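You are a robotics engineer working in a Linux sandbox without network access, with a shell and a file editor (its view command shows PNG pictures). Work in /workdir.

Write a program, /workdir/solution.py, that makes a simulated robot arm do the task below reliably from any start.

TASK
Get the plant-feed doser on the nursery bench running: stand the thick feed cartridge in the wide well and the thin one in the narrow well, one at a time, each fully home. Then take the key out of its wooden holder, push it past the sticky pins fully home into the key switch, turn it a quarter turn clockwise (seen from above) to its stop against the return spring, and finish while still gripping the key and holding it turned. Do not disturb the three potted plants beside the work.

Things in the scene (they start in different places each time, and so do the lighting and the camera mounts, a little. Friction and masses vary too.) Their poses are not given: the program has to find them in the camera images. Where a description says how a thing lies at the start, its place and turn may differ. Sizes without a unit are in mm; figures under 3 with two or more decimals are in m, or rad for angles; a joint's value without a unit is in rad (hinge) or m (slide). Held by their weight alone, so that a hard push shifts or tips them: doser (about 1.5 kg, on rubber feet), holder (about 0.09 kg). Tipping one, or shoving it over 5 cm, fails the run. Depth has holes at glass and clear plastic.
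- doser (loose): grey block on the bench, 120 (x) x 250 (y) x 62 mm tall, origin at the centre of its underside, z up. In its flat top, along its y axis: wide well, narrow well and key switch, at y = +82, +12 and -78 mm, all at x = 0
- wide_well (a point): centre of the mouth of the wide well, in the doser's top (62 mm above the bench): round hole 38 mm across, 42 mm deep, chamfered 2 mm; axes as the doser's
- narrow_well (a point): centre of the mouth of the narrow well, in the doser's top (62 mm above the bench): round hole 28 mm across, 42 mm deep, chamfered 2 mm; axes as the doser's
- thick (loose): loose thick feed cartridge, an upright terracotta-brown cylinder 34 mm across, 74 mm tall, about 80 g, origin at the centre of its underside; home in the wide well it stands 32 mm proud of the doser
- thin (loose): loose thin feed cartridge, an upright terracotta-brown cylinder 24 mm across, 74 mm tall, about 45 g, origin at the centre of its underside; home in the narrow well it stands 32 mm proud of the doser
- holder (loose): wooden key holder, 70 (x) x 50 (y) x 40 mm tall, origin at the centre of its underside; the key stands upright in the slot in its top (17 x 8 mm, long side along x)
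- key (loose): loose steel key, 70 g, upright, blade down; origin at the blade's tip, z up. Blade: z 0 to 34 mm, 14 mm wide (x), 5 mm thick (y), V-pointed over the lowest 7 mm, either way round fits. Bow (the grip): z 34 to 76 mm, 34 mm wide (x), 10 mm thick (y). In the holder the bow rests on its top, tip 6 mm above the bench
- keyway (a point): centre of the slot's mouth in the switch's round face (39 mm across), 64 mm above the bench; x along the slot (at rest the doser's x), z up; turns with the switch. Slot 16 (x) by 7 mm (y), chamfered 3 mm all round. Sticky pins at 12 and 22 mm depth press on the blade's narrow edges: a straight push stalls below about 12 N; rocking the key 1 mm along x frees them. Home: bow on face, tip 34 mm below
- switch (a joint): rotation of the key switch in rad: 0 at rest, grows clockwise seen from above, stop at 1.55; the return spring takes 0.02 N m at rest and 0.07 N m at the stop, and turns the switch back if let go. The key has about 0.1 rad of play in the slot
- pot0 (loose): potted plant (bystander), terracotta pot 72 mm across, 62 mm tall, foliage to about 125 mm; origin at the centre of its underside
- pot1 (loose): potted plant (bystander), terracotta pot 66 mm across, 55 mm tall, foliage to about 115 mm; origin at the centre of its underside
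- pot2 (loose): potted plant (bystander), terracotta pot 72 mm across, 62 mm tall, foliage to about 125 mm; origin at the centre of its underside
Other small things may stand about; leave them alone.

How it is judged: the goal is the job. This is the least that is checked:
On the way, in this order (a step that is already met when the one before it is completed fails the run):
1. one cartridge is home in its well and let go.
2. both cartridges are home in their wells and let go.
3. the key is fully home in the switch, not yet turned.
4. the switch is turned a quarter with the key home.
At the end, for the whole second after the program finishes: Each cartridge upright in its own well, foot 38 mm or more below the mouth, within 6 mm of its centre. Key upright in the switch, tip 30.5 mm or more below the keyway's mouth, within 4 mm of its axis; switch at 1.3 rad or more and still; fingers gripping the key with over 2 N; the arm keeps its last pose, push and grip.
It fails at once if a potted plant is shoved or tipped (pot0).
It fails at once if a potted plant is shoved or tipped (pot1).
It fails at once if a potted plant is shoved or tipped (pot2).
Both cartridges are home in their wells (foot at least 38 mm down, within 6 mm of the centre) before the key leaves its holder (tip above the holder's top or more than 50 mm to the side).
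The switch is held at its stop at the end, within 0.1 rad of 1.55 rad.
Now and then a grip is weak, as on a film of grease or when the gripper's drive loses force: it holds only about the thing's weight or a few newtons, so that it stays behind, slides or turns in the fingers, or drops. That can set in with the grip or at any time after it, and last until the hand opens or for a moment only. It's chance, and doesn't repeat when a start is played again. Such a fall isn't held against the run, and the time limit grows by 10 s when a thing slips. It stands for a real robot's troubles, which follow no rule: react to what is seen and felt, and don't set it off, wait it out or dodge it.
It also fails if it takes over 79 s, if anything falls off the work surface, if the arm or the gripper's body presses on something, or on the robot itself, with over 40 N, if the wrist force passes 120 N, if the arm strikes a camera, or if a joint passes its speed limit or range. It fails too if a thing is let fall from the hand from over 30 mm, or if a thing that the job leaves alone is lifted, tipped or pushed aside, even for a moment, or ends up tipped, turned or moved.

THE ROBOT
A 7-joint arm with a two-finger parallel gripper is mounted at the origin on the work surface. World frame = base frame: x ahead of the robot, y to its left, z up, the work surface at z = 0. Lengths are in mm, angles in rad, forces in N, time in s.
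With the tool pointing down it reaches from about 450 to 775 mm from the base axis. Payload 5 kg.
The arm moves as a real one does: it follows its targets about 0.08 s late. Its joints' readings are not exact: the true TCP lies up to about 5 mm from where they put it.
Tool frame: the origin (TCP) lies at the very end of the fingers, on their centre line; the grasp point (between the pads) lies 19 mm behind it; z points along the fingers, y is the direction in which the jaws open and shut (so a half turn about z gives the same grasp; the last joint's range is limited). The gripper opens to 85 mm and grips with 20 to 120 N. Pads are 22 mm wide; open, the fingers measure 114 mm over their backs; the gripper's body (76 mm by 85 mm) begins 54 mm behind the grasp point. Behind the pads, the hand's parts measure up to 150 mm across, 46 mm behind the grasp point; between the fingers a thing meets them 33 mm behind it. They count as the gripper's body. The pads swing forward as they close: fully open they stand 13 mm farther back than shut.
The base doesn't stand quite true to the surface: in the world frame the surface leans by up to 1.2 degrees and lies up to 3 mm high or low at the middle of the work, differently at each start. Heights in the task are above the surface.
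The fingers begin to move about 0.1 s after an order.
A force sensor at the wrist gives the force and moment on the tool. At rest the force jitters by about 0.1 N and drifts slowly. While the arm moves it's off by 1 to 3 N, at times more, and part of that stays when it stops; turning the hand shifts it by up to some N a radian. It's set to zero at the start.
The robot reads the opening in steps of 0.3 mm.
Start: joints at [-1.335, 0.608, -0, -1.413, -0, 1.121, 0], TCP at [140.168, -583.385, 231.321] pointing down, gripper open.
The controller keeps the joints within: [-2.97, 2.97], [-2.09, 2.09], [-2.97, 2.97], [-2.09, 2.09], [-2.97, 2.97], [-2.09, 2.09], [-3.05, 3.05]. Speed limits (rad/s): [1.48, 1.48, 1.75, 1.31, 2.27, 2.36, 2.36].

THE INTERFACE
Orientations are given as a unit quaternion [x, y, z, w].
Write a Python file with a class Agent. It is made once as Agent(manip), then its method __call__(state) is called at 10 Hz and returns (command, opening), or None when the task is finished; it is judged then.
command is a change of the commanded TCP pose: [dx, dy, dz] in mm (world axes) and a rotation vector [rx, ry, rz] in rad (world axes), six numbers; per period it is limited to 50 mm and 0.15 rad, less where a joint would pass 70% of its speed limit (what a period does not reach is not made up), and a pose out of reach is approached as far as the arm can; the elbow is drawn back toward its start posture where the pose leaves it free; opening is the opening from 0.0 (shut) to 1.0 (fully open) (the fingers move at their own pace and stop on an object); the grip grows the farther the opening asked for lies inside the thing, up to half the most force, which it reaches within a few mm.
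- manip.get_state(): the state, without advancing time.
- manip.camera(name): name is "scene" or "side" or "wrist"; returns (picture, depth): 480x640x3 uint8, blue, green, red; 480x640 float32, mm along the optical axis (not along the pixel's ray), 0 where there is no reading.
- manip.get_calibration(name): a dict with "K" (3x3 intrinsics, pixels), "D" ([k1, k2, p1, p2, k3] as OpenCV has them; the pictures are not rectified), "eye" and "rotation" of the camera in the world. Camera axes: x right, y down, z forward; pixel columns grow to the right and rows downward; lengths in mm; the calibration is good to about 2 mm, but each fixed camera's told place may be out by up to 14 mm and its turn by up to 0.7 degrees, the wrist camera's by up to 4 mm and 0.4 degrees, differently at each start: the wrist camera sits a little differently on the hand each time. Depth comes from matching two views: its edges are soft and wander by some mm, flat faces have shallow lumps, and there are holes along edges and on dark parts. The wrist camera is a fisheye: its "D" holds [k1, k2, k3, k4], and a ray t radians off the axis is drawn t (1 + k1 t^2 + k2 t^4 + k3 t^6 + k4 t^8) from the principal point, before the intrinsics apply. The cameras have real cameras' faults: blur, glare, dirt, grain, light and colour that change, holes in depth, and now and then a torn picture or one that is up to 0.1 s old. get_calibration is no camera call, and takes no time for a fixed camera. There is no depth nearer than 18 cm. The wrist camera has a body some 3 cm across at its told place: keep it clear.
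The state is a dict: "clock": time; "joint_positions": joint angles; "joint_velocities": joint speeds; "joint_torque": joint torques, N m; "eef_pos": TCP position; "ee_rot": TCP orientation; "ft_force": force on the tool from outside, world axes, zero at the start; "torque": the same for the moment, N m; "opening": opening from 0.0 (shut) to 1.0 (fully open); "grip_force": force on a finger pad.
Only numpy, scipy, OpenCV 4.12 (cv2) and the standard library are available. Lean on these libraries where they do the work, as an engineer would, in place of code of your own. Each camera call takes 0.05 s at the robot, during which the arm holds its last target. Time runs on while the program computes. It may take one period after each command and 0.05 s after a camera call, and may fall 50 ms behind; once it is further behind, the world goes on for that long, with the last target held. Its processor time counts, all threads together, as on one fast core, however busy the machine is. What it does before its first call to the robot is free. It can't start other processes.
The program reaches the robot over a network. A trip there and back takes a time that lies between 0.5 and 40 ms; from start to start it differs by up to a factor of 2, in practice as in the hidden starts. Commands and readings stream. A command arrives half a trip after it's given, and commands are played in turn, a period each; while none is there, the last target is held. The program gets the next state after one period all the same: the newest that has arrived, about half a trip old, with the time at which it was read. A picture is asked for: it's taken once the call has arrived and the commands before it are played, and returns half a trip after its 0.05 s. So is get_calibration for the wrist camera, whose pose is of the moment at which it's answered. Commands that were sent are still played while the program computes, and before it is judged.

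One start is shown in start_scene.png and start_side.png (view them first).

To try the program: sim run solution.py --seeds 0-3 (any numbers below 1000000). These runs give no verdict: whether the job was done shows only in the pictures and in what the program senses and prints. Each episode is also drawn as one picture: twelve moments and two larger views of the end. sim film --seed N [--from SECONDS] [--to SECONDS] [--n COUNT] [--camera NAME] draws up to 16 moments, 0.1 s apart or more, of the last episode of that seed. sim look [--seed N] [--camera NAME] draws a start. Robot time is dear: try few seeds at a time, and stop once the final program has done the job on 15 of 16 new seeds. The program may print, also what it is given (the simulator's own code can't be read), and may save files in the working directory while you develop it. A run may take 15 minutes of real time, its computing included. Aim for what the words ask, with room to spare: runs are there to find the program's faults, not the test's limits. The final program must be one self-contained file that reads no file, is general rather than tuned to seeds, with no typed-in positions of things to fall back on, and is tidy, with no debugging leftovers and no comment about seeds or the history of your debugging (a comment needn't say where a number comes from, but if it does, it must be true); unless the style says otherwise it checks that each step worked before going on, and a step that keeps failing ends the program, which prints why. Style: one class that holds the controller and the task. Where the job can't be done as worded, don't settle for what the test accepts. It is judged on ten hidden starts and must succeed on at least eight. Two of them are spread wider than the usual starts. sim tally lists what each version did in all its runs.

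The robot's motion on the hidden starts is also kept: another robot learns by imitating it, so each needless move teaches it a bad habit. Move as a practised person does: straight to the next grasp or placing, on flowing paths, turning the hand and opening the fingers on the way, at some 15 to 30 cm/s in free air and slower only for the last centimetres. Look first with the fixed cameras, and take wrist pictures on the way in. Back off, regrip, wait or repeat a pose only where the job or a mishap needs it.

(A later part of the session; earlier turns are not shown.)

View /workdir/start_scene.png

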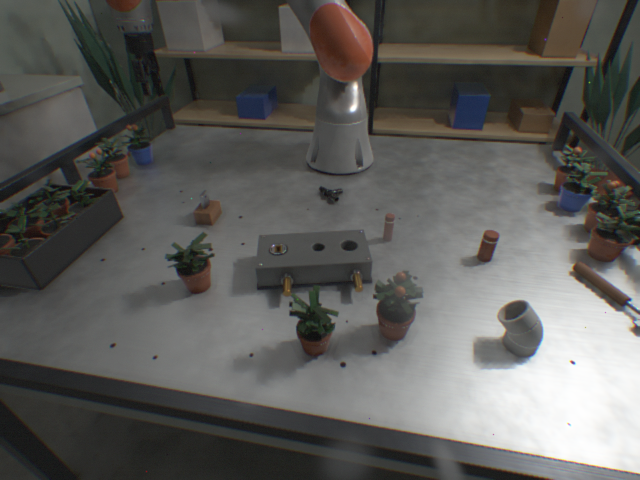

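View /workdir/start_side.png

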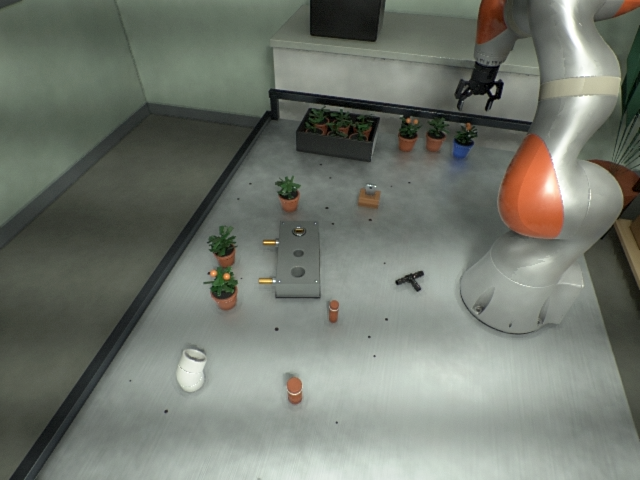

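```bash
cd /workdir; cp solution.py old1.py; cat > solution.py <<'E'
"""Load the plant-feed doser with both cartridges, then push its key home and hold it turned.

The fixed cameras give the rough layout, a wrist picture on each way in gives the exact place, and
the wrist force guides whatever touches. Lengths are in mm, angles in rad, forces in N.

All work is done in the bench frame: the world frame, turned so that the bench is level. A pose of
the hand is [x, y, z, yaw, pitch]: yaw is the heading of its camera side, pitch swings the fingers
from straight down toward that side. The task is a generator that yields one command a period; a
step that goes wrong raises RuntimeError and is tried again from what is then seen.
"""
from types import SimpleNamespace as Record

import cv2
import numpy as np
from scipy.spatial.transform import Rotation

PERIOD = 0.1
UP = np.array([0.0, 0.0, 1.0])

# The robot.
SPEED_LIMITS = np.array([1.48, 1.48, 1.75, 1.31, 2.27, 2.36, 2.36])
JOINT_AXES = np.array([[0, 0, 1], [0, 1, 0], [0, 0, 1], [0, -1, 0], [0, 0, 1], [0, 1, 0], [0, 0, 1.0]])
LINKS = (360, 0, 420, 0, 400, 0, 299)  # from each joint to the next, the last to the TCP
ARM_SPAN = (425.0, 795.0)  # usable distances from shoulder to wrist
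MAX_OPENING = 85.0
SHUTTER_LAG = 0.05  # from the taking of a picture to the state that arrives with it
PAD_OUTLINE = (9.7, 42.3, -16.2)  # corner of an open pad as the camera sees it, in the tool frame

# The motion.
CRUISE, ACCELERATION = 280.0, 700.0
PATH_WEIGHTS = np.array([1, 1, 1, 220, 220.0])  # mm of path per unit of each part of a pose
NEAREST = 480.0  # paths bend around the base at this distance

# The things.
DOSER, HOLDER = (120.0, 250.0, 62.0), (70.0, 50.0, 40.0)
WELLS = {34: np.array([0, 82.0, 0]), 24: np.array([0, 12.0, 0])}  # by the cartridge's diameter
KEYWAY = np.array([0.0, -78.0, 2.0])  # like the wells, from the centre of the doser's top
WELL_DEPTH, CARTRIDGE_HEIGHT = 42.0, 74.0
BLADE, BOW, KEY_HEIGHT, KEY_IN_HOLDER = 34.0, (34.0, 10.0), 76.0, 6.0
FIRST_PINS = 14.0  # depth of the key's point when the first pins bear on its flanks
STOP = 1.55

# The handling.
CARTRIDGE_GRIP, KEY_GRIP = 49.0, 43.0  # height of the fingertips above the thing's lower end
FIRM_GRIP, SEATING_FORCE, STOP_TORQUE = 35.0, 20.0, 0.14
MAX_MISHAPS = 6  # with any one thing

# The channels of a prepared picture, and the maps of the bench seen from above.
GREY, RED, YELLOW = np.eye(3)
CELL, MAP_ORIGIN, MAP_SHAPE = 4.0, np.array([0.0, -640.0]), (250, 320)


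class Agent:
    def __init__(self, manip):
        self.manip = manip
        self.state = None
        self.level = Rotation.identity()  # from the world frame to the bench frame
        self.lenses = {}
        self.width = MAX_OPENING  # the opening asked for
        self.held = None
        self.unchecked = None  # a cartridge that has been let go but not yet looked at
        self.task = self._run()

    def __call__(self, state):
        self._sense(state)
        try:
            return next(self.task, None)
        except RuntimeError as reason:
            self._say(f"giving up: {reason}")
            return None

    def _say(self, text):
        print(f"[{self.state['clock']:4.1f} s] {text}")

    # ------------------------------------------------------------------ the task

    def _run(self):
        self._calibrate_wrist()
        self._survey()
        while not self.key.home:
            thing = next(thing for thing in (*self.cartridges, self.key) if not thing.home)
            try:
                yield from self._work_key() if thing is self.key else self._load(thing)
            except RuntimeError as mishap:
                self._say(mishap)
                thing.mishaps += 1
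                if thing.mishaps > MAX_MISHAPS:
                    raise RuntimeError(f"the {thing.name} keeps failing: {mishap}") from mishap
                yield from self._settle()
        self._say("done: both cartridges are home and the key is held at the stop")

    def _load(self, cartridge):
        if cartridge.lost:
            yield from self._retrieve(cartridge)
        if not cartridge.home:
            if not self.held:
                yield from self._pick_cartridge(cartridge)
            yield from self._bring_over(WELLS[cartridge.width])
            yield from self._lower_cartridge(cartridge)

    def _work_key(self):
        key = self.key
        if key.lost:
            yield from self._retrieve(key)
        if key.depth:
            yield from self._regrip_key()
        else:
            if not self.held:
                yield from self._pick_key()
            yield from self._bring_over(KEYWAY)
        tare = self.force
        yield from self._push_key(tare)
        yield from self._turn_key(tare)
        key.home = True

    def _pick_cartridge(self, cartridge):
        self._forget(cartridge.pos, 32)
        facing = self._facing_doser()
        pose = lambda turn: np.r_[cartridge.pos + CARTRIDGE_GRIP * UP, facing + turn, 0]
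        turn = max(np.linspace(-1.5, 1.5, 21), key=lambda turn: self._room(pose(turn), 54) - 4 * abs(turn))
        cartridge.lost = True
        yield from self._travel(lambda: pose(turn), drop=85, guard=30, width=lambda: cartridge.width + 20,
                                see=lambda view: self._see_cartridge(view, cartridge))
        yield from self._grip(cartridge, cartridge.width, CARTRIDGE_GRIP * UP)

    def _pick_key(self):
        yaw = self._nearest(self.holder.yaw, self._facing_doser(), np.pi)
        grip = (KEY_IN_HOLDER + KEY_GRIP - HOLDER[2]) * UP
        goal = lambda: np.r_[self.holder.pos + grip, self._nearest(self.holder.yaw, yaw, np.pi), 0]
        yield from self._travel(goal, drop=85, guard=38, width=lambda: 30, see=self._see_holder)
        self.key.pos, self.key.lost = self.holder.pos, True
        yield from self._grip(self.key, BOW[1], KEY_GRIP * UP)

    def _bring_over(self, hole):
        """Carry what is held until it is upright with its lower end just above a hole in the doser."""
        held = self.held
        # A hand that holds its thing askew leans toward the nearer free end of the doser.
        quarter = np.pi / 2 * (-1 if hole[1] > 50 else 1) if held.askew else 0
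        yaw = self._nearest(self.doser.yaw + quarter, 0, 2 * np.pi) if held.askew else self._facing_doser()

        def goal():
            turn = [self._nearest(self.doser.yaw + quarter, yaw, np.pi), held.pitch]
            return np.r_[self._on_doser(hole) + 4 * UP - self._hand(turn).apply(held.tip), turn]

        def see(view):
            self._see_held(view)
            return self._see_doser(view)

        if held.askew and self.pose[4] < 0.5:
            yield from self._travel(lambda: goal() * [1, 1, 1, 1, 0] + [0, 0, 60, 0, 0])
        yield from self._travel(goal, lift=40 if held.thing is self.key else 15, drop=42, guard=1,
                                see=see, end_speed=15)

    def _lower_cartridge(self, cartridge):
        """Feel the cartridge into its well and down to the bottom, and let go."""
        mouth = self._on_doser(WELLS[cartridge.width])
        lowest = mouth[2] + (16 if self.held.askew else 3)  # for the fingertips
        tare, blocked = self.force, 0
        while True:
            self._check_held()
            push = (self.force - tare)[2]
            depth = mouth[2] - self._tip()[2]
            left = min(WELL_DEPTH - depth - (self.tcp[2] - self.pose[2]), self.pose[2] - lowest - 2)
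            if left < -2 or (push > 3 and depth > WELL_DEPTH - (4 if self.held.gauged else 15)):
                break
            blocked += push > 5
            if blocked > 9:
                raise RuntimeError(f"the {cartridge.name} is blocked {depth:.0f} mm into its well")
            if push > 3:
                yield self._press(tare, np.clip(0.6 * (9 - push), -4, 4), yielding=0.3)
            else:
                yield self._press(tare, np.clip(5 * (left - 1), 6, 80 if depth > 3 and self.held.gauged else 15))
        yield from self._release(cartridge.width + 14)
        self._note_seated(cartridge)
        self.unchecked = cartridge

    def _note_seated(self, cartridge):
        cartridge.pos = self._on_doser(WELLS[cartridge.width]) - WELL_DEPTH * UP
        cartridge.home, cartridge.lost = True, False
        top = np.r_[cartridge.pos[:2], DOSER[2] - WELL_DEPTH + CARTRIDGE_HEIGHT]
        self.obstacles = np.vstack([self.obstacles, self._circle(cartridge.width / 2, top)])

    def _push_key(self, tare):
        """Push the key past the pins until its bow bears on the switch."""
        key, held = self.key, self.held
        face = self._on_doser(KEYWAY)[2]
        along = self._turned([0.8, 0, 0], self.doser.yaw)
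        stalled = 0
        while True:
            self._check_held()
            push = (self.force - tare)[2]
            depth = face - self._tip()[2]
            if key.depth or depth > FIRST_PINS:
                key.depth = depth
                if held.askew and (push > 6 or depth > FIRST_PINS + 6):
                    raise RuntimeError("the key stands in the switch and needs a proper grip")
                if self.state["grip_force"] < FIRM_GRIP:
                    raise RuntimeError("the grip on the key is too weak to push it")
                if self.tcp[2] - face < 4.5:
                    key.depth = FIRST_PINS
                    raise RuntimeError("the key has slid up in the fingers")
                if push > SEATING_FORCE and (depth > BLADE - 3 or (stalled > 4 and not held.gauged)):
                    break
            bearing = push > (SEATING_FORCE if key.depth else 10)
            stalled += bearing
            if stalled > 9:
                raise RuntimeError(f"the key is stuck {depth:.0f} mm into the switch")
            if bearing or push > 14:
                speed = np.clip(0.4 * ((SEATING_FORCE + 5 if key.depth else 12) - push), -5, 5)
            else:
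                near = depth + self.tcp[2] - self.pose[2] > BLADE - 2.5
                speed = 6 if near else 16 if held.gauged else 8
            rock = along * (-1, 1, -1, -1, 1)[(stalled - 1) % 4 + 1] * (bearing and key.depth > 0)
            yield self._press(tare, speed, 0.25 if push > 3 and not key.depth else 0.07, sideways=rock)
        key.depth = BLADE
        self._say(f"the key is home, bearing {push:.0f} N on the switch")

    def _turn_key(self, tare):
        """Turn clockwise, bearing down lightly, until the stop is felt."""
        rest, turned, step = self.torque[2], 0.0, 0.0
        firm = lambda: self.state["grip_force"] > FIRM_GRIP
        while self.torque[2] - rest < STOP_TORQUE or turned < STOP - 0.1:
            if self.gap > BOW[1] + 3 or (turned > STOP and not firm()):
                raise RuntimeError("the grip on the key is too weak to hold it turned")
            if turned > STOP + 0.4 or self.torque[2] - rest > 4 * STOP_TORQUE:
                raise RuntimeError("the switch does not turn to its stop")
            step = min(step + 0.04, np.clip(0.35 * (STOP + 0.17 - turned), 0.025, 0.115))
            turned += step
            push = (self.force - tare)[2]
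            yield self._press(tare, np.clip(0.12 * (6 - push), -3, 0.5 * firm()), turn=-step)
        for _ in range(3):
            yield self._command(self.pose)
        if not firm() or self.torque[2] - rest < 0.7 * STOP_TORQUE:
            raise RuntimeError("the key is not held firmly at the stop")
        self._say(f"the stop is felt after {turned:.2f} rad, with {self.torque[2] - rest:.2f} N m")

    def _regrip_key(self):
        """Let the switch come back to rest, and take a fresh hold of the key that stands in it."""
        height = KEY_GRIP + 1 - np.clip(self.key.depth, FIRST_PINS, BLADE)
        grip = np.r_[self._on_doser(KEYWAY + height * UP), self._facing_doser(), 0]
        if self.held and not self.held.askew:
            grip[:2] = self.pose[:2]
            if abs(self.pose[3] - grip[3]) > 0.1:
                yield from self._travel(lambda at=self.pose[:3]: np.r_[at, grip[3:]], lift=0)
            yield from self._release(BOW[1] + 6)
            yield from self._travel(lambda: grip, lift=0)
        else:
            yield from self._release(max(self.gap + 14, 40))
            yield from self._travel(lambda: grip, lift=45, drop=45, width=lambda: 40)
        yield from self._grip(self.key, BOW[1], KEY_GRIP * UP)
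        self.held.gauged = False

    def _retrieve(self, thing):
        """Find a thing that has got away. If it lies on its side, pick it up."""
        last = thing.pos[:2]
        for ahead in (-40, 110, -190):
            yaw = np.arctan2(last[1], last[0])
            distance = np.clip(np.linalg.norm(last) + ahead, 430, 740)
            post = np.r_[self._turned([distance, 0, self.bench_z + 200], yaw), yaw, 0]
            yield from self._travel(lambda: post, width=lambda: MAX_OPENING)
            found = yield from self._watch(thing)
            if found:
                break
        else:
            raise RuntimeError(f"the {thing.name} is nowhere to be seen")
        thing.pos = found.foot
        if found.axis[2] < 0.7:
            self._say(f"the {thing.name} lies on its side")
            yield from self._pick_lying(thing, found)
        elif thing is self.key:
            thing.lost = False
            if np.linalg.norm((found.foot - self._on_doser(KEYWAY))[:2]) < 20:
                thing.depth = FIRST_PINS
        elif np.linalg.norm(found.foot - self._on_doser(WELLS[thing.width] - WELL_DEPTH * UP)) < 6:
            self._note_seated(thing)
        else:
            thing.lost, thing.levels = False, []

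    def _watch(self, thing):
        """Look at a fallen thing until it is seen to be at rest."""
        before, misses = None, 0
        while misses < 3 and self.state["clock"] < 120:
            yield from self._settle()
            found = self._see_fallen(self._look("wrist"), thing)
            if found and before and np.linalg.norm(found.foot - before.foot) < 2.5:
                return found
            before, misses = found, misses + (1 if not found else 0.2)
        return None

    def _pick_lying(self, thing, found):
        """Grip a lying thing near its top, with the hand leaning so that it can stand it up."""
        width = BOW[0] if thing is self.key else thing.width
        spot = found.foot + 56 * found.axis
        yaw = self._nearest(np.arctan2(found.axis[1], found.axis[0]), np.arctan2(spot[1], spot[0]), 2 * np.pi)
        self._forget(found.foot + 37 * found.axis, 30)
        for pitch in (-0.45, -0.3, -0.15):
            back = -self._hand([yaw, pitch]).apply(UP)
            tips = spot - back * (spot[2] - found.support - 3 + 11 * np.sin(pitch)) / back[2]
            pose = np.r_[tips, yaw, pitch]
            span = np.linalg.norm(tips + LINKS[-1] * back - LINKS[0] * UP)
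            if ARM_SPAN[0] < span < ARM_SPAN[1] and self._room(pose, width + 12) > 0:
                break
        else:
            raise RuntimeError(f"the {thing.name} lies where the hand cannot get at it")
        yield from self._travel(lambda: pose + [0, 0, 3, 0, 0], lift=0, drop=50, width=lambda: width + 12)
        yield from self._settle()
        yield from self._travel(lambda: pose + [0, 0, 2, 0, 0], lift=0)
        tare = self.force
        while (self.force - tare)[2] < 2.5 and self.pose[2] > pose[2] - 8:
            yield self._press(tare, 6, yielding=0)
        yield self._command(self.pose + [0, 0, 3, 0, 0])
        tip = self._hand(pose[3:]).inv().apply(found.foot - self.pose[:3]) * [1, 0, 1]
        yield from self._grip(thing, width, tip)
        self.held.askew, self.held.gauged = True, False
        self.held.pitch = pitch + np.pi / 2 - np.arcsin(found.axis[2])

    # ------------------------------------------------------------------ the fingers

    def _grip(self, thing, width, tip):
        """Close on a thing whose lower end lies at tip in the tool frame."""
        self.width = 0.0
        for count in range(12):
            before = self.gap
            yield self._command(self.pose)
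            if count > 1 and self.gap < width + 3 and abs(self.gap - before) < 0.7:
                break
        if abs(self.gap - width) > 4:
            yield from self._release(width + 20)
            raise RuntimeError(f"the fingers did not close on the {thing.name}")
        thing.lost = False
        # pitch holds the thing upright; gauged says that it is known not to have slid.
        self.held = Record(thing=thing, width=width, tip=tip, pitch=0.0, askew=False, gauged=True,
                           taken_at=self.pose[:2])

    def _release(self, width):
        self.width, self.held = width, None
        enough = min(self.gap + 3, width - 1)
        for _ in range(10):
            yield self._command(self.pose)
            if self.gap > enough:
                return

    def _check_held(self):
        held = self.held
        if held and self.gap < held.width - 4:
            if held.askew or np.linalg.norm(self.tcp[:2] - held.taken_at) > 15:
                held.thing.pos, held.thing.lost = self._tip(), True
            self.width, self.held = held.width + 20, None
            raise RuntimeError(f"the {held.thing.name} has slipped out of the fingers")
        if held and self.state["grip_force"] < FIRM_GRIP:
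            held.gauged = False

    def _tip(self):
        return self.tcp + self._hand(self.pose[3:]).apply(self.held.tip)

    # ------------------------------------------------------------------ the arm

    def _sense(self, state):
        self.earlier, self.state = self.state or state, state
        self.tcp, self.force, self.torque = self.level.apply(
            [state["eef_pos"], state["ft_force"], state["torque"]])
        self.gap = state["opening"] * MAX_OPENING

    @staticmethod
    def _hand(turn):
        return Rotation.from_euler("ZXY", [turn[0], np.pi, turn[1]])

    def _twist(self, pose):
        turn = (self._hand(pose[3:]) * self.ordered.rot.inv()).as_rotvec()
        return self.level.inv().apply([pose[:3] - self.ordered.pos, turn]).ravel()

    def _command(self, pose):
        """The command that takes the arm's target to a pose."""
        twist = self._twist(pose)
        self.pose, self.ordered = pose, Record(pos=pose[:3], rot=self._hand(pose[3:]))
        return twist, min(self.width / MAX_OPENING, 1.0)

    def _measured(self):
        return Record(pos=self.tcp, rot=self.level * Rotation.from_quat(self.state["ee_rot"]))

    def _settle(self):
        """Come to rest, and make up for any motion that the arm was unable to follow."""
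        for _ in range(3):
            yield self._command(self.pose)
        now = self._measured()
        if np.linalg.norm(now.pos - self.ordered.pos) > 4 or (now.rot * self.ordered.rot.inv()).magnitude() > 0.03:
            self.ordered = now

    def _press(self, tare, speed, yielding=0.07, sideways=0.0, turn=0.0):
        """One period of moving down while giving way to sideways forces, by yielding mm per N."""
        force = (self.force - tare) * [1, 1, 0]
        size = np.linalg.norm(force)
        give = force / max(size, 1e-9) * np.clip(yielding * (size - 1), 0, 0.6)
        return self._command(self.pose + np.r_[give + sideways - speed * PERIOD * UP, turn, 0])

    def _joint_effort(self, twist):
        """The largest share of a joint's speed limit that a twist takes within one period."""
        frame, point, axes, origins = np.eye(3), np.zeros(3), [], []
        for angle, axis, link in zip(self.state["joint_positions"], JOINT_AXES, LINKS):
            axes.append(frame @ axis)
            origins.append(point)
            frame = frame @ cv2.Rodrigues(angle * axis)[0]
            point = point + link * frame[:, 2]
        jacobian = np.hstack([np.cross(axes, point - np.array(origins)), axes]).T
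        return np.max(np.abs(np.linalg.pinv(jacobian) @ twist) / (SPEED_LIMITS * PERIOD))

    def _plan(self, goal, lift, drop):
        """Poses along a path that rises straight, arches over what is in the way and drops straight."""
        start, end = self.pose + [0, 0, lift, 0, 0], goal + [0, 0, drop, 0, 0]
        span = np.linalg.norm((end - start)[:2])
        if span < 30:
            start[2] = max(self.pose[2], min(start[2], end[2]))
        u = np.linspace(0, 1, 80)
        across = u * u * (3 - 2 * u)
        path = start + across[:, None] * (end - start)

        radius, bend = np.linalg.norm(path[:, :2], axis=1), np.sin(np.pi * across)
        lack = np.maximum(min(NEAREST, radius[0], radius[-1]) - radius, 0)
        path[:, :2] *= (1 + bend * np.max(lack / np.maximum(bend, 0.3)) / radius)[:, None]

        skyline = cv2.dilate(self._map(self.obstacles, self.obstacles[:, 2], np.maximum),
                             cv2.getStructuringElement(cv2.MORPH_ELLIPSE, (23, 23)))
        hang = np.linalg.norm(self.held.tip) if self.held else 0.0
        clear = self.bench_z + skyline[self._cells(path)] + hang + 20
        away = np.minimum(across, 1 - across) * span > 45
        base, arch = (1 - u) ** 3 * start[2] + u ** 3 * end[2], 3 * u * (1 - u)
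        least = max(start[2], end[2] + min(0.25 * span, 50) * bool(drop))
        path[:, 2] = base + arch * np.max((clear - base)[away] / arch[away], initial=least)
        return np.vstack([self.pose, path, goal])

    def _travel(self, goal, lift=32, drop=0, guard=0, see=None, width=None, end_speed=0.0):
        """Move to the pose goal(), which may change on the way.

        see() is given a wrist picture early in the straight drop, and more for as long as it is
        unsure. The correction is blended in before the last stretch, of length guard.
        """
        end = goal()
        path = self._plan(end, lift, drop)
        marks = np.r_[0, np.cumsum(np.linalg.norm(np.diff(path, axis=0) * PATH_WEIGHTS, axis=1) + 1e-9)]
        pose_at = lambda mark: np.array([np.interp(mark, marks, column) for column in path.T])
        length, brink = marks[-1], marks[-1] - drop
        sure, looks, early = see is None, 0, not self.anchored
        done, speed, shift = 0.0, 0.0, np.zeros(5)
        while True:
            self._check_held()
            if self.unchecked and done > 85:
                self._check_seated(self._look("wrist"))
            elif not sure and done > brink + (-60 if early else 17):
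                if looks > 6:
                    raise RuntimeError("the wrist camera does not find what the hand is going for")
                sure = see(self._look("wrist")) and not early
                looks, early = looks + 1, False
            if width and (done > lift or lift == 0):
                self.width = width()
            error = goal() - end - shift
            size = np.linalg.norm(error * PATH_WEIGHTS)
            if sure and done >= length and size < 0.01:
                return
            shift += error * min(1.0, np.clip(0.45 * size, 1.5, 8) / max(size, 1e-9))
            advance = PERIOD * min(CRUISE, speed + ACCELERATION * PERIOD, (end_speed or 30) + 3.2 * (length - done))
            if not sure:
                advance = min(advance, PERIOD * (85 + 2.2 * max(brink - done, 0)), max(brink + 28 - done, 0))
            if size > 2:
                advance = min(advance, max(length - guard - done, 0) / (1 + size / 4))
            effort = self._joint_effort(self._twist(pose_at(done + advance) + shift))
            advance *= min(1.0, 0.58 / max(effort, 1e-9))
            done, speed = done + advance, advance / PERIOD
            yield self._command(pose_at(done) + shift)

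    def _room(self, pose, width):
        """The clearance, up to 25 mm, between the hand at a pose and the obstacles."""
        points = self.obstacles + self.bench_z * UP - pose[:3]
        points = self._hand(pose[3:]).inv().apply(points[np.linalg.norm(points[:, :2], axis=1) < 160])
        room = 25.0
        for half_x, half_y, behind in ((11, width / 2 + 9, 0), (14, width / 2 + 16, 12), (20, 75, 58), (38, 43, 73)):
            gaps = np.c_[np.abs(points[:, :2]) - [half_x, half_y], points[:, 2] + behind]
            distances = np.linalg.norm(np.maximum(gaps, 0), axis=1) + np.minimum(gaps.max(axis=1), 0)
            room = np.min(distances, initial=room)
        return room

    def _facing_doser(self):
        """The yaw that is square to the doser and leaves the last joint room for the quarter turn."""
        return self._nearest(self.doser.yaw, np.arctan2(self.doser.pos[1], self.doser.pos[0]) + 0.5, np.pi)

    # ------------------------------------------------------------------ geometry

    @staticmethod
    def _nearest(angle, wanted, period):
        return angle + period * np.round((wanted - angle) / period)

    @staticmethod
    def _turned(points, yaw):
        return Rotation.from_rotvec(yaw * UP).apply(points)

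    def _on_doser(self, point):
        return self.doser.pos + self._turned(point, self.doser.yaw)

    def _beyond(self, points, box, size):
        """How far points lie outside the footprint of a box; negative within it."""
        local = self._turned(points - box.pos, -box.yaw)
        return np.max(np.abs(local[:, :2]) - np.array(size[:2]) / 2, axis=1)

    @staticmethod
    def _circle(radius, centre):
        angles = np.linspace(0, 2 * np.pi, 36, endpoint=False)
        return radius * np.c_[np.cos(angles), np.sin(angles), 0 * angles] + centre

    @staticmethod
    def _rectangle(size, centre=(0, 0, 0)):
        return np.array([[1, -1, 0], [1, 1, 0], [-1, 1, 0], [-1, -1, 0]]) * [size[0] / 2, size[1] / 2, 0] + centre

    def _box(self, size, low, high):
        return np.vstack([self._rectangle(size, height * UP) for height in (low, high)])

    def _cylinder(self, diameter, low, high):
        return np.vstack([self._circle(diameter / 2, height * UP) for height in (low, high)])

    @staticmethod
    def _pieces(corners, closed=True, longest=4.0):
        """A polygon cut into short pieces, as pairs of points."""
        corners = np.asarray(corners, float)
        ends = np.roll(corners, -1, axis=0) if closed else corners[1:]
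        lines = (np.linspace(a, b, int(np.linalg.norm(b - a) / longest) + 2) for a, b in zip(corners, ends))
        return np.concatenate([np.stack([line[:-1], line[1:]], axis=1) for line in lines])

    @staticmethod
    def _cells(points):
        index = ((points[..., :2] - MAP_ORIGIN) / CELL).astype(int)
        return tuple(np.clip(index, 0, np.array(MAP_SHAPE) - 1).T)

    def _map(self, points, values=1.0, merge=np.add):
        grid = np.zeros(MAP_SHAPE, np.float32)
        merge.at(grid, self._cells(points), np.asarray(values, np.float32))
        grid[[0, -1]] = grid[:, [0, -1]] = 0
        return grid

    @staticmethod
    def _peak(grid, blur=0.0):
        grid = cv2.GaussianBlur(grid, (0, 0), blur / CELL) if blur else grid
        return MAP_ORIGIN + (np.array(np.unravel_index(np.argmax(grid), grid.shape)) + 0.5) * CELL

    def _forget(self, spot, radius):
        self.obstacles = self.obstacles[np.linalg.norm(self.obstacles[:, :2] - spot[:2], axis=1) > radius]

    # ------------------------------------------------------------------ pictures

    def _lens(self, name):
        """A camera's calibration, with the ray of each pixel scaled to unit depth."""
        told = self.manip.get_calibration(name)
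        pixels = np.dstack(np.meshgrid(np.arange(640.0), np.arange(480.0))).reshape(-1, 1, 2)
        undistort = cv2.fisheye.undistortPoints if name == "wrist" else cv2.undistortPoints
        rays = np.dstack([undistort(pixels, told["K"], told["D"]).reshape(480, 640, 2), np.ones((480, 640))])
        return Record(K=told["K"], D=told["D"], fisheye=name == "wrist", rays=rays.astype(np.float32),
                      eye=told["eye"], rot=Rotation.from_quat(told["rotation"]))

    def _look(self, name):
        """Take a picture: its channels, its points in the bench frame and their heights."""
        lens = self.lenses[name]
        before = self.manip.get_state()
        picture, depth = self.manip.camera(name)
        view = Record(lens=lens, depth=depth, eye=self.level.apply(lens.eye), rot=self.level * lens.rot)
        if name == "wrist":
            self._place_wrist_view(view, before, self.manip.get_state())
        stride = 2 if name == "wrist" else 1
        valid = np.zeros(depth.shape, bool)
        valid[::stride, ::stride] = depth[::stride, ::stride] > 0
        points = view.rot.apply(lens.rays[valid] * depth[valid][:, None]) + view.eye
        near = (np.abs(points[:, 2]) < 220) & (np.hypot(points[:, 0], points[:, 1]) < 900)
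        view.points = points[near]
        view.areas = (depth[valid][near] * stride / lens.K[0, 0]) ** 2
        view.plane = self._fit_bench(view.points)
        view.heights = view.points[:, 2] - view.points[:, :2] @ view.plane[:2] - view.plane[2]

        smooth = cv2.GaussianBlur(cv2.medianBlur(picture, 3).astype(np.float32), (0, 0), 0.8) + 8
        bench = smooth[valid][near][np.abs(view.heights) < 4][::20]
        white = np.median(bench / bench.mean(axis=1, keepdims=True), axis=0)
        blue, green, red = (channel / gain for channel, gain in zip(cv2.split(smooth), white))
        view.channels = cv2.merge([np.sqrt((blue + green + red) / 75),
                                   3 * (red - green) / (red + green), 2 * (green - blue) / (green + blue)])
        view.colours = view.channels[valid][near]
        return view

    def _place_wrist_view(self, view, before, after):
        """Work out where the camera was, and how far sideways it would be out for an old picture."""
        back = min(1.0, SHUTTER_LAG / max(after["clock"] - before["clock"], 1e-3))
        oldest, first, last = (Rotation.from_quat(state["ee_rot"]) for state in (self.earlier, before, after))
        hand = Rotation.from_rotvec(back * (first * last.inv()).as_rotvec()) * last
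        tcp = back * before["eef_pos"] + (1 - back) * after["eef_pos"]
        moved = self.level.apply(tcp - self.earlier["eef_pos"])
        view.drift = np.linalg.norm(moved[:2]) + 60 * (hand * oldest.inv()).magnitude()
        view.tcp, view.hand = self.level.apply(tcp), self.level * hand
        view.eye, view.rot = view.tcp + view.hand.apply(view.lens.eye), view.hand * view.lens.rot

    @staticmethod
    def _fit_bench(points):
        """The bench as z = a x + b y + c."""
        points = points[np.abs(points[:, 2]) < 35][::7]
        if len(points) < 100:
            raise RuntimeError("the bench is not in the picture")
        terms = np.c_[points[:, :2], np.ones(len(points))]
        plane = np.array([0, 0, np.median(points[:, 2])])
        for band in (15, 8, 4, 3):
            close = np.abs(terms @ plane - points[:, 2]) < band
            plane = np.linalg.lstsq(terms[close], points[close, 2], rcond=None)[0]
        return plane

    @staticmethod
    def _above(view, spot, height=0.0):
        """The point at a height above the bench that a view shows."""
        return np.r_[spot[:2], view.plane @ [spot[0], spot[1], 1] + height]

    @staticmethod
    def _project(lens, points):
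        """Pixels of points given in a camera's frame."""
        rays = (points / np.maximum(points[..., 2:], 1)).reshape(-1, 1, 3)
        if lens.fisheye:
            pixels = cv2.fisheye.distortPoints(rays[..., :2].copy(), lens.K, lens.D)
        else:
            pixels = cv2.projectPoints(rays, np.zeros(3), np.zeros(3), lens.K, lens.D)[0]
        return pixels.reshape(points.shape[:-1] + (2,))

    def _pixels(self, view, points):
        return self._project(view.lens, (points - view.eye) @ view.rot.as_matrix())

    def _match_top(self, view, size, yaws, near=None):
        """The best place and turn for the top face of a box among the points of a view."""
        on = self._map(view.points[np.abs(view.heights - size[2]) < 7]) > 0
        off = self._map(view.points[view.heights < size[2] - 25]) > 0
        half = int(np.hypot(*size[:2]) / 2 / CELL) + 5
        evidence = np.pad(np.where(on, 1, -1.0 * off).astype(np.float32), half)
        corner = np.zeros(2, int)
        if near is not None:
            corner = np.maximum(np.array(self._cells(near)) - 14, 0)
            evidence = evidence[corner[0]:, corner[1]:][:2 * half + 29, :2 * half + 29]
        x, y = np.mgrid[-half:half + 1, -half:half + 1] * CELL
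        best = Record(score=-np.inf)
        for yaw in yaws:
            beyond = np.maximum(np.abs(x * np.cos(yaw) + y * np.sin(yaw)) - size[0] / 2,
                                np.abs(y * np.cos(yaw) - x * np.sin(yaw)) - size[1] / 2)
            kernel = (np.clip(-beyond / 3, -1, 1) * (beyond < 16)).astype(np.float32)
            scores = cv2.matchTemplate(evidence, kernel, cv2.TM_CCORR) / np.abs(kernel).sum()
            if scores.max() > best.score:
                spot = self._peak(scores) + corner * CELL
                best = Record(score=scores.max(), yaw=yaw, pos=self._above(view, spot, size[2]))
        return best

    @staticmethod
    def _fit_edges(channels, draw, contrast, guess, spread, reaches, bleed=1.0):
        """Fit the outline of a model to the edges in a picture.

        draw(parameters) gives the outline's pieces in pixels, anticlockwise. contrast holds for
        each piece the mix of channels that rises across it outward; its fourth column marks pieces
        across which it may as well fall. spread is the uncertainty of the guess, and bleed that of
        the pixels by which blur swells the outline. Each round searches one of the reaches.
        Returns the parameters, and the share of the outline in sight that lies on an edge.
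        """
        guess, spread = np.asarray(guess, float), np.asarray(spread, float)
        fitted = guess.copy()
        contrast = np.atleast_2d(contrast)
        for reach in reaches:
            pieces = draw(fitted)
            middle, along = pieces.mean(axis=1), pieces[:, 1] - pieces[:, 0]
            normal = along[:, ::-1] * [-1, 1] / (np.linalg.norm(along, axis=1)[:, None] + 1e-9)
            offsets = np.arange(-reach - 1, reach + 1.1, 0.5)
            probes = (middle[:, None] + offsets[:, None] * normal[:, None]).astype(np.float32)
            samples = cv2.remap(channels, probes, None, cv2.INTER_LINEAR, borderValue=(np.nan,) * 3)
            profile = np.sum(samples * contrast[:, None, :3], axis=2)
            rise = profile[:, 4:] - profile[:, :-4]
            in_sight = np.isfinite(rise).all(axis=1)
            rise = np.nan_to_num(np.where(contrast[:, 3:], np.abs(rise), rise))
            peak = np.clip(rise.argmax(axis=1), 1, rise.shape[1] - 2)
            a, b, c = (rise[np.arange(len(peak)), peak + k] for k in (-1, 0, 1))
            usable = in_sight & (b > 0.025) & (b >= a) & (b >= c)
            found = usable * (offsets[peak + 2] + 0.25 * (a - c) / np.minimum(a - 2 * b + c, -1e-6))

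            moves = [draw(fitted + nudge).mean(axis=1) - middle for nudge in np.diag(spread / 100)]
            slopes = np.c_[100 * np.sum(moves * normal[None], axis=2).T, np.full(len(found), bleed)]
            pull = np.r_[(guess - fitted) / spread, 0]
            weights = usable * 1.0
            for tightness in range(1, 7):
                step = np.linalg.solve((slopes.T * weights) @ slopes + np.eye(len(pull)),
                                       (slopes.T * weights) @ found + pull)
                misses = found - slopes @ step
                weights = usable / (1 + (misses / max(1.0, reach / 2 / tightness)) ** 2)
            fitted += step[:-1] * spread
        return fitted, np.sum(usable & (np.abs(misses) < 2)) / max(in_sight.sum(), 0.4 * len(found))

    # ------------------------------------------------------------------ the first look

    def _calibrate_wrist(self):
        """Correct the wrist camera's mount by where it sees the open pads, and level the frame."""
        lens = self.lenses["wrist"] = self._lens("wrist")
        hand = Rotation.from_quat(self.state["ee_rot"])
        lens.eye, lens.rot = hand.inv().apply(lens.eye - self.tcp), hand.inv() * lens.rot
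        x, y, z = PAD_OUTLINE
        edges = (([[x, y + 1.5, z], [x, y + 6, z]], 0.4), ([[3 - x, y, z], [x - 3, y, z]], 1.2),
                 ([[-x, y, z - 22], [-x, y, z - 3]], 1.6))
        pad = np.concatenate([self._pieces(edge, False, step) for edge, step in edges])
        pads = np.concatenate([pad, pad[:, ::-1] * [1, -1, 1]])
        corrected = lambda error: (lens.eye + error[:3], Rotation.from_rotvec(error[3:]) * lens.rot)

        def draw(error):
            eye, rot = corrected(error)
            return self._project(lens, (pads - eye) @ rot.as_matrix())

        for _ in range(4):
            view = self._look("wrist")
            error, quality = self._fit_edges(view.channels, draw, [*-GREY, 0], np.zeros(6),
                                             [2, 2, 2, 0.002, 0.002, 0.002], (16, 6, 4, 4), bleed=0)
            if quality > 0.75:
                lens.eye, lens.rot = corrected(error)
                break
        else:
            self._say("the pads are not seen clearly; the wrist camera's mount is taken as told")
        self.level = Rotation.align_vectors([UP], [[-view.plane[0], -view.plane[1], 1]])[0]
        self.bench_z = view.plane[2]
        self._sense(self.state)
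        self.ordered = self._measured()
        heading = self.ordered.rot.apply([1, 0, 0])
        self.pose = np.r_[self.tcp, np.arctan2(heading[1], heading[0]), 0]

    def _survey(self):
        """Find the things and map the obstacles with the two fixed cameras."""
        self.lenses.update((name, self._lens(name)) for name in ("side", "scene"))
        for _ in range(4):
            views = [self._look("side"), self._look("scene")]
            if self._find_doser(views) and self._find_parts(views):
                break
        else:
            raise RuntimeError("the fixed cameras do not show the doser, the cartridges and the holder")
        points = np.vstack([np.c_[view.points[:, :2], view.heights][view.heights > 25] for view in views])
        self.obstacles = points[cv2.blur(self._map(points), (3, 3))[self._cells(points)] > 1]
        self.anchored = False  # whether the layout has been tied to a wrist picture yet

    def _sighted(self, spot, height, yaw=0.0, **more):
        """A thing whose place is known only roughly. levels gathers its heights in wrist pictures."""
        pos = np.r_[spot[:2], self.bench_z + height]
        return Record(pos=pos, rough=pos, yaw=yaw, levels=[], **more)

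    def _find_doser(self, views):
        """Find the doser, and shift both views so that they agree on its place."""
        tops = [self._match_top(view, DOSER, np.arange(-1.6, 1.5, 0.07)) for view in views]
        if min(top.score for top in tops) < 0.4 or np.linalg.norm((tops[0].pos - tops[1].pos)[:2]) > 60:
            return False
        self.doser = self._sighted((tops[0].pos + tops[1].pos) / 2, DOSER[2], tops[0].yaw)
        for view, top in zip(views, tops):
            offset = (self.doser.pos - top.pos) * [1, 1, 0]
            view.points, view.eye = view.points + offset, view.eye + offset
            view.plane[2] -= view.plane @ offset

        def dip(point):
            heights = [view.heights[np.linalg.norm((view.points - point)[:, :2], axis=1) < 16] for view in views]
            return np.sum(np.maximum(DOSER[2] - 4 - np.concatenate(heights), 0))

        if dip(self._on_doser(-WELLS[34])) > dip(self._on_doser(WELLS[34])):
            self.doser.yaw = self._nearest(self.doser.yaw + np.pi, 0, 2 * np.pi)
        return True

    def _find_parts(self, views):
        """Find the cartridges and the holder: the brown things that no foliage stands over."""
        brown, self.plants = [], []
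        for view in views:
            radius = np.linalg.norm(view.points[:, :2], axis=1)
            self.plants.append(view.points[(view.heights > 92) & (radius > 350)])
            keep = ((view.colours @ RED > 0.2) & (view.colours @ (RED - 0.8 * YELLOW) > 0)
                    & (view.heights > 15) & (view.heights < 88) & (radius > 350) & (radius < 820)
                    & (self._beyond(view.points, self.doser, DOSER) > 8)
                    & (self._distance_from(self.plants[-1], view.points) > 24))
            brown.append(np.c_[view.points[:, :2], view.heights, view.areas][keep])
        brown, self.plants = np.vstack(brown), self.plants[0]
        status = dict(home=False, lost=False, mishaps=0)
        self.cartridges, self.key = [], Record(name="key", depth=0.0, **status)
        for _ in WELLS:
            upper = brown[:, 3] * (brown[:, 2] > HOLDER[2] + 8)
            spot = self._peak(self._map(brown, upper), blur=10)
            near = np.linalg.norm(brown[:, :2] - spot, axis=1) < 32
            if upper[near].sum() < 150:
                return False
            self.cartridges.append(self._sighted(spot, 0, name="cartridge", width=34, **status))
            brown = brown[~near]
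        spot = self._peak(self._map(brown, brown[:, 3] * np.sign(HOLDER[2] + 8 - brown[:, 2])), blur=20)
        if brown[np.linalg.norm(brown[:, :2] - spot, axis=1) < 45, 3].sum() < 1000:
            return False
        matches = {yaw: [self._match_holder(view, spot, yaw) for view in views]
                   for yaw in np.arange(-1.6, 1.5, 0.08)}
        yaw = max(matches, key=lambda yaw: sum(score for score, _ in matches[yaw]))
        self.holder = self._sighted(max(matches[yaw], key=lambda match: match[0])[1], HOLDER[2], yaw)
        return True

    def _distance_from(self, others, points):
        free = (self._map(others) == 0).astype(np.uint8)
        return CELL * cv2.distanceTransform(free, cv2.DIST_L2, 3)[self._cells(points)]

    def _match_holder(self, view, spot, yaw):
        """How well, and where, the holder's silhouette less the key's matches a fixed view."""
        foot, middle = self._above(view, spot), self._above(view, spot, 25)
        centre = self._pixels(view, middle)
        drawing = np.zeros((41, 41), np.uint8)
        for corners, shade in ((self._box(HOLDER, 0, HOLDER[2]), 255),
                               (self._box(BOW, HOLDER[2] + 15, KEY_IN_HOLDER + KEY_HEIGHT), 0)):
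            pixels = self._pixels(view, foot + self._turned(corners, yaw)) - centre + 20
            cv2.fillConvexPoly(drawing, cv2.convexHull((16 * pixels).astype(np.int32)), shade, shift=4)
        patch = np.clip(cv2.getRectSubPix(view.channels, (61, 61), tuple(centre))[..., 1], 0, 0.6)
        scores = cv2.matchTemplate(patch ** 2, cv2.blur(drawing.astype(np.float32), (3, 3)) ** 2,
                                   cv2.TM_CCOEFF_NORMED)
        _, score, _, where = cv2.minMaxLoc(scores)
        column, row = np.clip(np.round(centre + where - 10).astype(int), 0, [639, 479])
        ray = view.rot.apply(view.lens.rays[row, column])
        return score, view.eye + ray * (middle[2] - view.eye[2]) / ray[2]

    # ------------------------------------------------------------------ looks on the way in

    def _note(self, thing, view, pos, yaw, quality):
        """Take over a sighting, and tell whether it can be relied on.

        A picture may be a little old. That does no harm if the hand was only coming down, except
        that the thing then seems lower than it is.
        """
        miss = np.linalg.norm((pos - thing.pos)[:2])
        repeated = bool(thing.levels) and miss < 1.5
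        sunken = pos[2] < thing.pos[2] - 2.5 and not (repeated and abs(pos[2] - thing.levels[-1]) < 1.5)
        thing.levels = thing.levels[-2:] + [pos[2]]
        thing.pos, thing.yaw = np.r_[pos[:2], thing.pos[2] if sunken else max(thing.levels)], yaw
        sure = not sunken and (repeated or (view.drift < 1.2 and quality > 0.7 and miss < 25))
        if sure and thing.rough is not None:
            self._anchor(thing.pos - thing.rough, thing)
        return sure

    def _anchor(self, offset, thing):
        """The fixed cameras' error, seen at one thing, applies to the others as well."""
        thing.rough, self.anchored = None, True
        self.bench_z += offset[2]
        self.obstacles, self.plants = (points + offset * [1, 1, 0] for points in (self.obstacles, self.plants))
        for other in (self.doser, self.holder, *self.cartridges):
            if other.rough is not None:
                other.pos, other.rough = other.pos + offset, other.rough + offset

    def _unhidden(self, view):
        """The channels of a wrist picture, blanked where the hand or a cartridge it moved is seen."""
        bodies = [np.vstack([self._rectangle((24, self.gap + 20), UP), self._rectangle((50, 160), -55 * UP),
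                             self._rectangle((4, 200), (-60, 0, -55))])]
        if self.held:
            size = (BOW[0] if self.held.thing is self.key else self.held.width + 2, self.held.width + 4)
            end = self.held.tip - (BLADE - 12) * UP * (self.held.thing is self.key)
            bodies.append(np.vstack([self._rectangle(size, end), self._rectangle(size)]))
        bodies = [view.tcp + view.hand.apply(body) for body in bodies]
        bodies += [self._cylinder(cartridge.width + 8, WELL_DEPTH, CARTRIDGE_HEIGHT) + cartridge.pos
                   for cartridge in self.cartridges if cartridge.home]
        mask = np.zeros(view.channels.shape[:2], np.uint8)
        for body in bodies:
            cv2.fillConvexPoly(mask, cv2.convexHull(self._pixels(view, body).astype(np.int32)), 1)
        return np.where(mask[..., None], np.float32(np.nan), view.channels)

    def _fit_upright(self, view, outline, contrast, pos, yaw, spread):
        """Fit the place and turn of an upright thing to a wrist picture."""
        draw = lambda p: self._pixels(view, outline @ Rotation.from_rotvec(-p[3] * UP).as_matrix() + p[:3])
        fitted, quality = self._fit_edges(self._unhidden(view), draw, contrast, [*pos, yaw], spread, (12, 7, 4, 4))
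        return Record(pos=np.r_[fitted[:2], pos[2]], yaw=fitted[3], quality=quality)

    def _fit_brown(self, view, corners, pos, yaw, spread):
        """Fit the silhouette of a convex brown body."""
        pixels = self._pixels(view, pos + self._turned(corners, yaw)).astype(np.float32)
        outline = self._pieces(corners[cv2.convexHull(pixels, clockwise=True, returnPoints=False)[:, 0]])
        return self._fit_upright(view, outline, [*-RED, 0], pos, yaw, spread)

    def _see_doser(self, view):
        doser = self.doser
        eye, top = self._turned(view.eye - doser.pos, -doser.yaw), self._rectangle(DOSER)
        # A top edge is unmistakable only where the side below it is out of sight.
        parts = [(self._pieces([a, b], closed=False), [*GREY, 1]) for a, b in zip(top, np.roll(top, -1, axis=0))
                 if (eye - (a + b) / 2) @ (a + b) < -10 * np.linalg.norm(a + b)]
        switch = [(self._circle(19.5, KEYWAY), -GREY), (self._rectangle((28, 19), KEYWAY), -YELLOW)]
        wells = [(self._circle(width / 2 + 2.5, well - 1.5 * UP), GREY) for width, well in WELLS.items()]
        screws = [(self._circle(4.1, screw)[::3], -GREY) for screw in self._rectangle((100, 230), UP)]
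        parts += [(self._pieces(corners), [*mix, 0]) for corners, mix in switch + wells + screws]
        outline = np.concatenate([pieces for pieces, _ in parts])
        contrast = np.repeat([mix for _, mix in parts], [len(pieces) for pieces, _ in parts], axis=0)
        match = self._match_top(view, DOSER, doser.yaw + np.linspace(-0.12, 0.12, 7), doser.pos)
        fit = max((self._fit_upright(view, outline, contrast, self._above(view, guess.pos, DOSER[2]), guess.yaw,
                                     (5, 5, 1, 0.03)) for guess in (match, doser)), key=lambda fit: fit.quality)
        return fit.quality > 0.5 and self._note(doser, view, fit.pos, fit.yaw, fit.quality)

    def _see_holder(self, view):
        holder = self.holder
        guesses = [self._match_top(view, HOLDER, holder.yaw + turn + np.linspace(-0.72, 0.72, 13), holder.pos)
                   for turn in (0, np.pi / 2)]
        fit = max((self._fit_brown(view, self._box(HOLDER, -HOLDER[2], 0), self._above(view, guess.pos, HOLDER[2]),
                                   guess.yaw, (4, 4, 0.5, 0.1)) for guess in (*guesses, holder)),
                  key=lambda fit: fit.quality)
        return fit.quality > 0.65 and self._note(holder, view, fit.pos, fit.yaw, fit.quality - 0.1)

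    def _see_cartridge(self, view, cartridge):
        """Find a standing cartridge by its top in the depth, then by its silhouette if that is clear."""
        base = max(cartridge.pos[2] - self.bench_z, 0)
        base *= base > 12
        on_top = (np.abs(view.heights - base - CARTRIDGE_HEIGHT) < 4) & (view.colours @ RED > 0)
        top, areas = view.points[on_top, :2], view.areas[on_top]
        distances = np.linalg.norm(top - cartridge.pos[:2], axis=1)
        if np.sum(distances < 45) < 40:
            return False
        centre = top[np.argsort(distances)[:30]].mean(axis=0)
        for radius in (30, 24, 22, 22):
            distances = np.linalg.norm(top - centre, axis=1)
            if not np.any(distances < radius):
                return False
            centre = top[distances < radius].mean(axis=0)
        width = min(WELLS, key=lambda width: abs(0.46 * width - np.percentile(distances[distances < 22], 90)))
        fullness = areas[distances < 22].sum() / (np.pi * width ** 2 / 4)
        foot = self._above(view, centre, base)
        corners = np.vstack([self._cylinder(width - 3, 0, CARTRIDGE_HEIGHT),
                             self._cylinder(width, 1.5, CARTRIDGE_HEIGHT - 1.5)])
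        fit = self._fit_brown(view, corners, foot, 0.0, (3, 3, 0.1, 1e-3))
        if max(fit.quality, fullness) < 0.6:
            return False
        cartridge.width = width
        return self._note(cartridge, view, fit.pos if fit.quality > 0.6 else foot, 0.0, max(fit.quality, fullness))

    def _see_held(self, view):
        """Measure how the held thing sits in the fingers, from the depth of its near flank."""
        held, lens = self.held, view.lens
        window = np.s_[150:380, 220:380]
        x, y, z = (lens.rot.apply((lens.rays[window] * view.depth[window][..., None]).reshape(-1, 3)) + lens.eye).T
        flank = (np.abs(x) < 45) & (z > 0) & (z < min(85, view.tcp[2] - self.doser.pos[2] - 8))
        if held.askew:
            return
        if held.thing is self.key:
            blade = flank & (np.abs(y) < 2.5) & (x < 13)
            if blade.sum() > 15:
                # The bow hides the blade down to a height that follows the key when it slides.
                slide = (np.percentile(z[blade], 10) - KEY_GRIP + 11.5) / 1.15
                held.tip = np.array([np.percentile(x[blade], 90) - 7, 0, KEY_GRIP + slide * (abs(slide) > 4.5)])
                held.gauged &= abs(slide) < 4.5
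            return
        flank &= np.abs(y) < 0.3 * held.width
        if flank.sum() < 100:
            return
        axis, z = x[flank] - np.sqrt((held.width / 2 - 0.6) ** 2 - y[flank] ** 2), z[flank]
        close = z < np.percentile(z, 70)
        for _ in range(3):
            line = np.polyfit(z[close], axis[close], 1)
            misses = np.abs(np.polyval(line, z) - axis)
            close = misses <= max(0.8, np.percentile(misses, 30))
        # The soft edge of the depth hides the last few millimetres.
        slide = np.percentile(z[close], 98) + 4.5 - CARTRIDGE_GRIP
        slant = line[0] * (abs(line[0]) > 0.1)
        end = CARTRIDGE_GRIP + slide * (abs(slide) > 4.5)
        held.tip = np.array([np.median(axis[close] + slant * (end - z[close])), 0, end])
        held.pitch = -np.arctan(slant)
        held.gauged &= abs(slide) < 4.5

    def _check_seated(self, view):
        """Check that the cartridge just let go stands as low in its well as it should."""
        cartridge = self.unchecked
        over = np.linalg.norm((view.points - cartridge.pos)[:, :2], axis=1) < 35
        proud = view.heights[over & (view.heights > DOSER[2] + 15)] - DOSER[2]
        if len(proud) > 60 and abs(np.percentile(proud, 70) - (CARTRIDGE_HEIGHT - WELL_DEPTH)) < 3:
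            self._say(f"the {cartridge.width} mm cartridge is home")
            self.unchecked, cartridge.doubted = None, False
        elif not cartridge.doubted:
            cartridge.doubted = True
        else:
            self.unchecked, cartridge.home, cartridge.lost = None, False, True
            raise RuntimeError(f"the {cartridge.width} mm cartridge is not home in its well")

    def _see_fallen(self, view, thing):
        """Where a stray thing's lower end is, which way its axis points, and what it rests on."""
        is_key = thing is self.key
        doser, holder = self._beyond(view.points, self.doser, DOSER), self._beyond(view.points, self.holder, HOLDER)
        support = DOSER[2] * (doser < 0) + HOLDER[2] * (holder < 0)
        raised = view.heights - support
        stray = (raised > 5) & (np.abs(doser) > 4) & (self._distance_from(self.plants, view.points) > 16)
        for other in self.cartridges:
            if other is not thing:
                stray &= np.linalg.norm((view.points - other.pos)[:, :2], axis=1) > other.width / 2 + 9
        if is_key:
            for place in (self.holder.pos, self._on_doser(KEYWAY)):
                if np.sum(stray & (raised > 30) & (np.linalg.norm((view.points - place)[:, :2], axis=1) < 22)) > 30:
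                    return Record(foot=place, axis=UP)
            stray &= (raised < 14) & (np.abs(holder) > 4) & (view.colours @ RED < 0.25)
            stray &= (doser < 0) | (holder < 0) | (self._distance_from(self.obstacles, view.points) > 6)
        else:
            stray &= (holder > 8) & (view.colours @ RED > 0.15) & (view.colours @ (RED - 0.8 * YELLOW) > 0)
        spot = self._peak(self._map(view.points[stray], view.areas[stray]), blur=12)
        body = stray & (np.linalg.norm(view.points[:, :2] - spot, axis=1) < 65)
        if view.areas[body].sum() < 500:
            return None
        top = np.percentile(view.heights[body], 90)
        if not is_key and top - np.median(support[body]) > 55 or abs(top - 94) < 3 > np.ptp(
                np.percentile(view.heights[body], [60, 90])) and np.ptp(view.points[body, :2], axis=0).max() < 55:
            centre = view.points[body & (view.heights > top - 4)].mean(axis=0)
            return Record(foot=self._above(view, centre, top - CARTRIDGE_HEIGHT), axis=UP)

        near = body
        for _ in range(3):
            centre = view.points[body].mean(axis=0)
            axis = np.r_[np.linalg.eigh(np.cov(view.points[body, :2].T))[1][:, -1], 0]
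            side = np.cross(UP, axis)
            along, across = (view.points - centre) @ axis, (view.points - centre) @ side
            body = near & (np.abs(across) < 21)
        low, high = np.percentile(along[body], [0.5, 99.5])
        if not 55 < high - low < 90:
            return None
        middle = (low + high) / 2
        rest = self._above(view, centre, np.median(support[body]))[2]
        if is_key:
            sense = -np.sign(middle)  # the bow outweighs the blade
            wide = body & (sense * along > 0)
            centre += side * np.mean(np.percentile(across[wide], [2, 98]))
            foot = centre + axis * ((high if sense > 0 else low) - sense * KEY_HEIGHT)
            return Record(foot=np.r_[foot[:2], rest + BOW[1] / 2], axis=sense * axis, support=rest)
        ridge = (np.abs(across) < 0.25 * thing.width) & (np.abs(along - middle) < 32) & (raised > 0.7 * thing.width)
        if ridge.sum() < 40:
            return None
        redness = view.colours[ridge] @ RED
        sense = np.sign(np.median(along[ridge][redness <= np.percentile(redness, 4)]) - middle)  # the white band
        slope, crest = np.polyfit(along[ridge] - middle, view.points[ridge, 2], 1)
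        slope *= abs(slope) > 0.05
        centre = np.r_[(centre + axis * middle)[:2], crest - 0.48 * thing.width]
        axis = sense * (axis + slope * UP) / np.hypot(1, slope)
        return Record(foot=centre - axis * CARTRIDGE_HEIGHT / 2, axis=axis, support=rest)
E
python3 - <<'E'
from ed import *
rep('status = dict(home=False, lost=False, mishaps=0)','status = dict(home=False, lost=False, doubted=False, mishaps=0)')
rep("along * (-1, 1, -1, -1, 1)[(stalled - 1) % 4 + 1] *","along * (1, 1, -1, -1)[stalled % 4] *")
save()
s=open('devtail.py').read()
s=s.replace("('held','doser','holder','cartridges','key','level','bench_z')","('held','doser','holder','cartridges','key','level','bench_z','plants','obstacles')")
s=s.replace("cmd=s.pos.copy()","cmd=s.pose[:3].copy()").replace("cyaw=s.rot.as_euler('xyz')[2]","cyaw=s.pose[3],pitch=s.pose[4]")
s=s.replace("    def _say(s,t)","""    def _note(s,t,v,pos,yaw,q):
        o=pos-t.pos; r=super()._note(t,v,pos,yaw,q); s._say('   %s d=%s drift %.1f q %.2f %s'%(getattr(t,'name','doser' if t is s.doser else 'holder'),o.round(1),v.drift,q,r)); return r
    def _see_held(s,v):
        super()._see_held(v); s._say('   held %s pitch %.2f %s'%(s.held.tip.round(1),s.held.pitch,s.held.gauged))
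    def _see_fallen(s,v,t):
        r=super()._see_fallen(v,t); s._say('   fallen %s'%(r and {k:np.round(x,2) for k,x in vars(r).items()})); return r
    def _fit_edges(s,ch,draw,*a,**k):
        f,q=_Base._fit_edges(ch,draw,*a,**k)
        if s.views and q>=getattr(s.views[-1][1],'q',0): v=s.views[-1][1]; v.q=q; d=draw(f); v.drawn=(d,np.ones(len(d),bool),np.ones(len(d),bool))
        return f,q
    def _say(s,t)""")
s=s.replace("(s.state['clock'],t))","(s.state['clock'],str(t)))")
open('devtail.py','w').write(s)
E
cat > t4.py <<'E'
from rep import *
import re
for D in sorted(glob.glob('data/r_*')):
    d=load(D[7:]); f=lambda p,k:pickle.loads(p['me'][k])
    P0=[p for p in d['pics'] if 'holder' in p['me']]; b=P0[-1]
    m=P(d); it=iter(range(99)); cam=m.camera
    def camera(n):
        m.i=next(i for i,p in enumerate(d['pics']) if p['name']==n); return cam(n)
    m.camera=camera; a=S.Agent(m); a._sense(d['log'][0]); t=time.process_time(); a._calibrate_wrist(); a._survey(); t=time.process_time()-t
    fin=[]
    for i in (0,1):
        c=[f(p,'cartridges')[i] for p in P0 if not f(p,'cartridges')[i].home][-1].pos
        fin.append(min((c-x.pos for x in a.cartridges),key=np.linalg.norm))
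    o=(f(b,'doser').pos-a.doser.pos)[:2]
    print(D,'doser',o.round(),'carts',(fin[0][:2]-o).round(),(fin[1][:2]-o).round(),'holder',((f(b,'holder').pos-a.holder.pos)[:2]-o).round(),'yaw %.2f %.2f'%(f(b,'holder').yaw-a.holder.yaw,f(b,'doser').yaw-a.doser.yaw),round(t,2))
E
OMP_NUM_THREADS=1 python3 t4.py
```

```text
data/r_1203.51_151.98 doser [  3. -15.] carts [-2.  3.] [1. 4.] holder [ -5. -10.] yaw 0.01 -0.02 0.41
data/r_1216.88_164.95 doser [ 4. -2.] carts [10. -6.] [-2.  2.] holder [1. 3.] yaw -0.05 0.01 0.41
data/r_1223.64_167.26 doser [-2. -5.] carts [-1. -2.] [ 0. -2.] holder [-2.  1.] yaw 0.10 -0.01 0.42
data/r_1226.86_187.03 doser [  4. -10.] carts [-1.  3.] [-1.  1.] holder [-3. -5.] yaw -0.06 0.00 0.36
data/r_1227.02_154.50 doser [-3.  1.] carts [ 8. -6.] [4. 3.] holder [0. 4.] yaw 0.09 0.03 0.36
data/r_1227.57_179.42 doser [  1. -17.] carts [-0. -1.] [1. 0.] holder [-0.  5.] yaw 0.19 -0.01 0.43
data/r_1228.58_170.54 doser [-5. -5.] carts [-0. -2.] [ 5. -2.] holder [ 4. -2.] yaw -0.19 0.03 0.45
data/r_1231.36_176.22 doser [ -5. -14.] carts [-2.  2.] [ 2. -0.] holder [-6.  2.] yaw -0.04 0.01 0.46
data/r_1231.96_153.17 doser [ 1. -2.] carts [-0. -1.] [-2.  2.] holder [-5.  1.] yaw 0.07 -0.00 0.38
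data/r_1238.80_195.33 doser [ 1. -5.] carts [4. 4.] [7. 1.] holder [-1. -1.] yaw -0.01 0.01 0.37
data/r_1258.39_176.57 doser [-2.  3.] carts [-5.  3.] [-1.  1.] holder [-1. -2.] yaw 0.11 0.01 0.38
```

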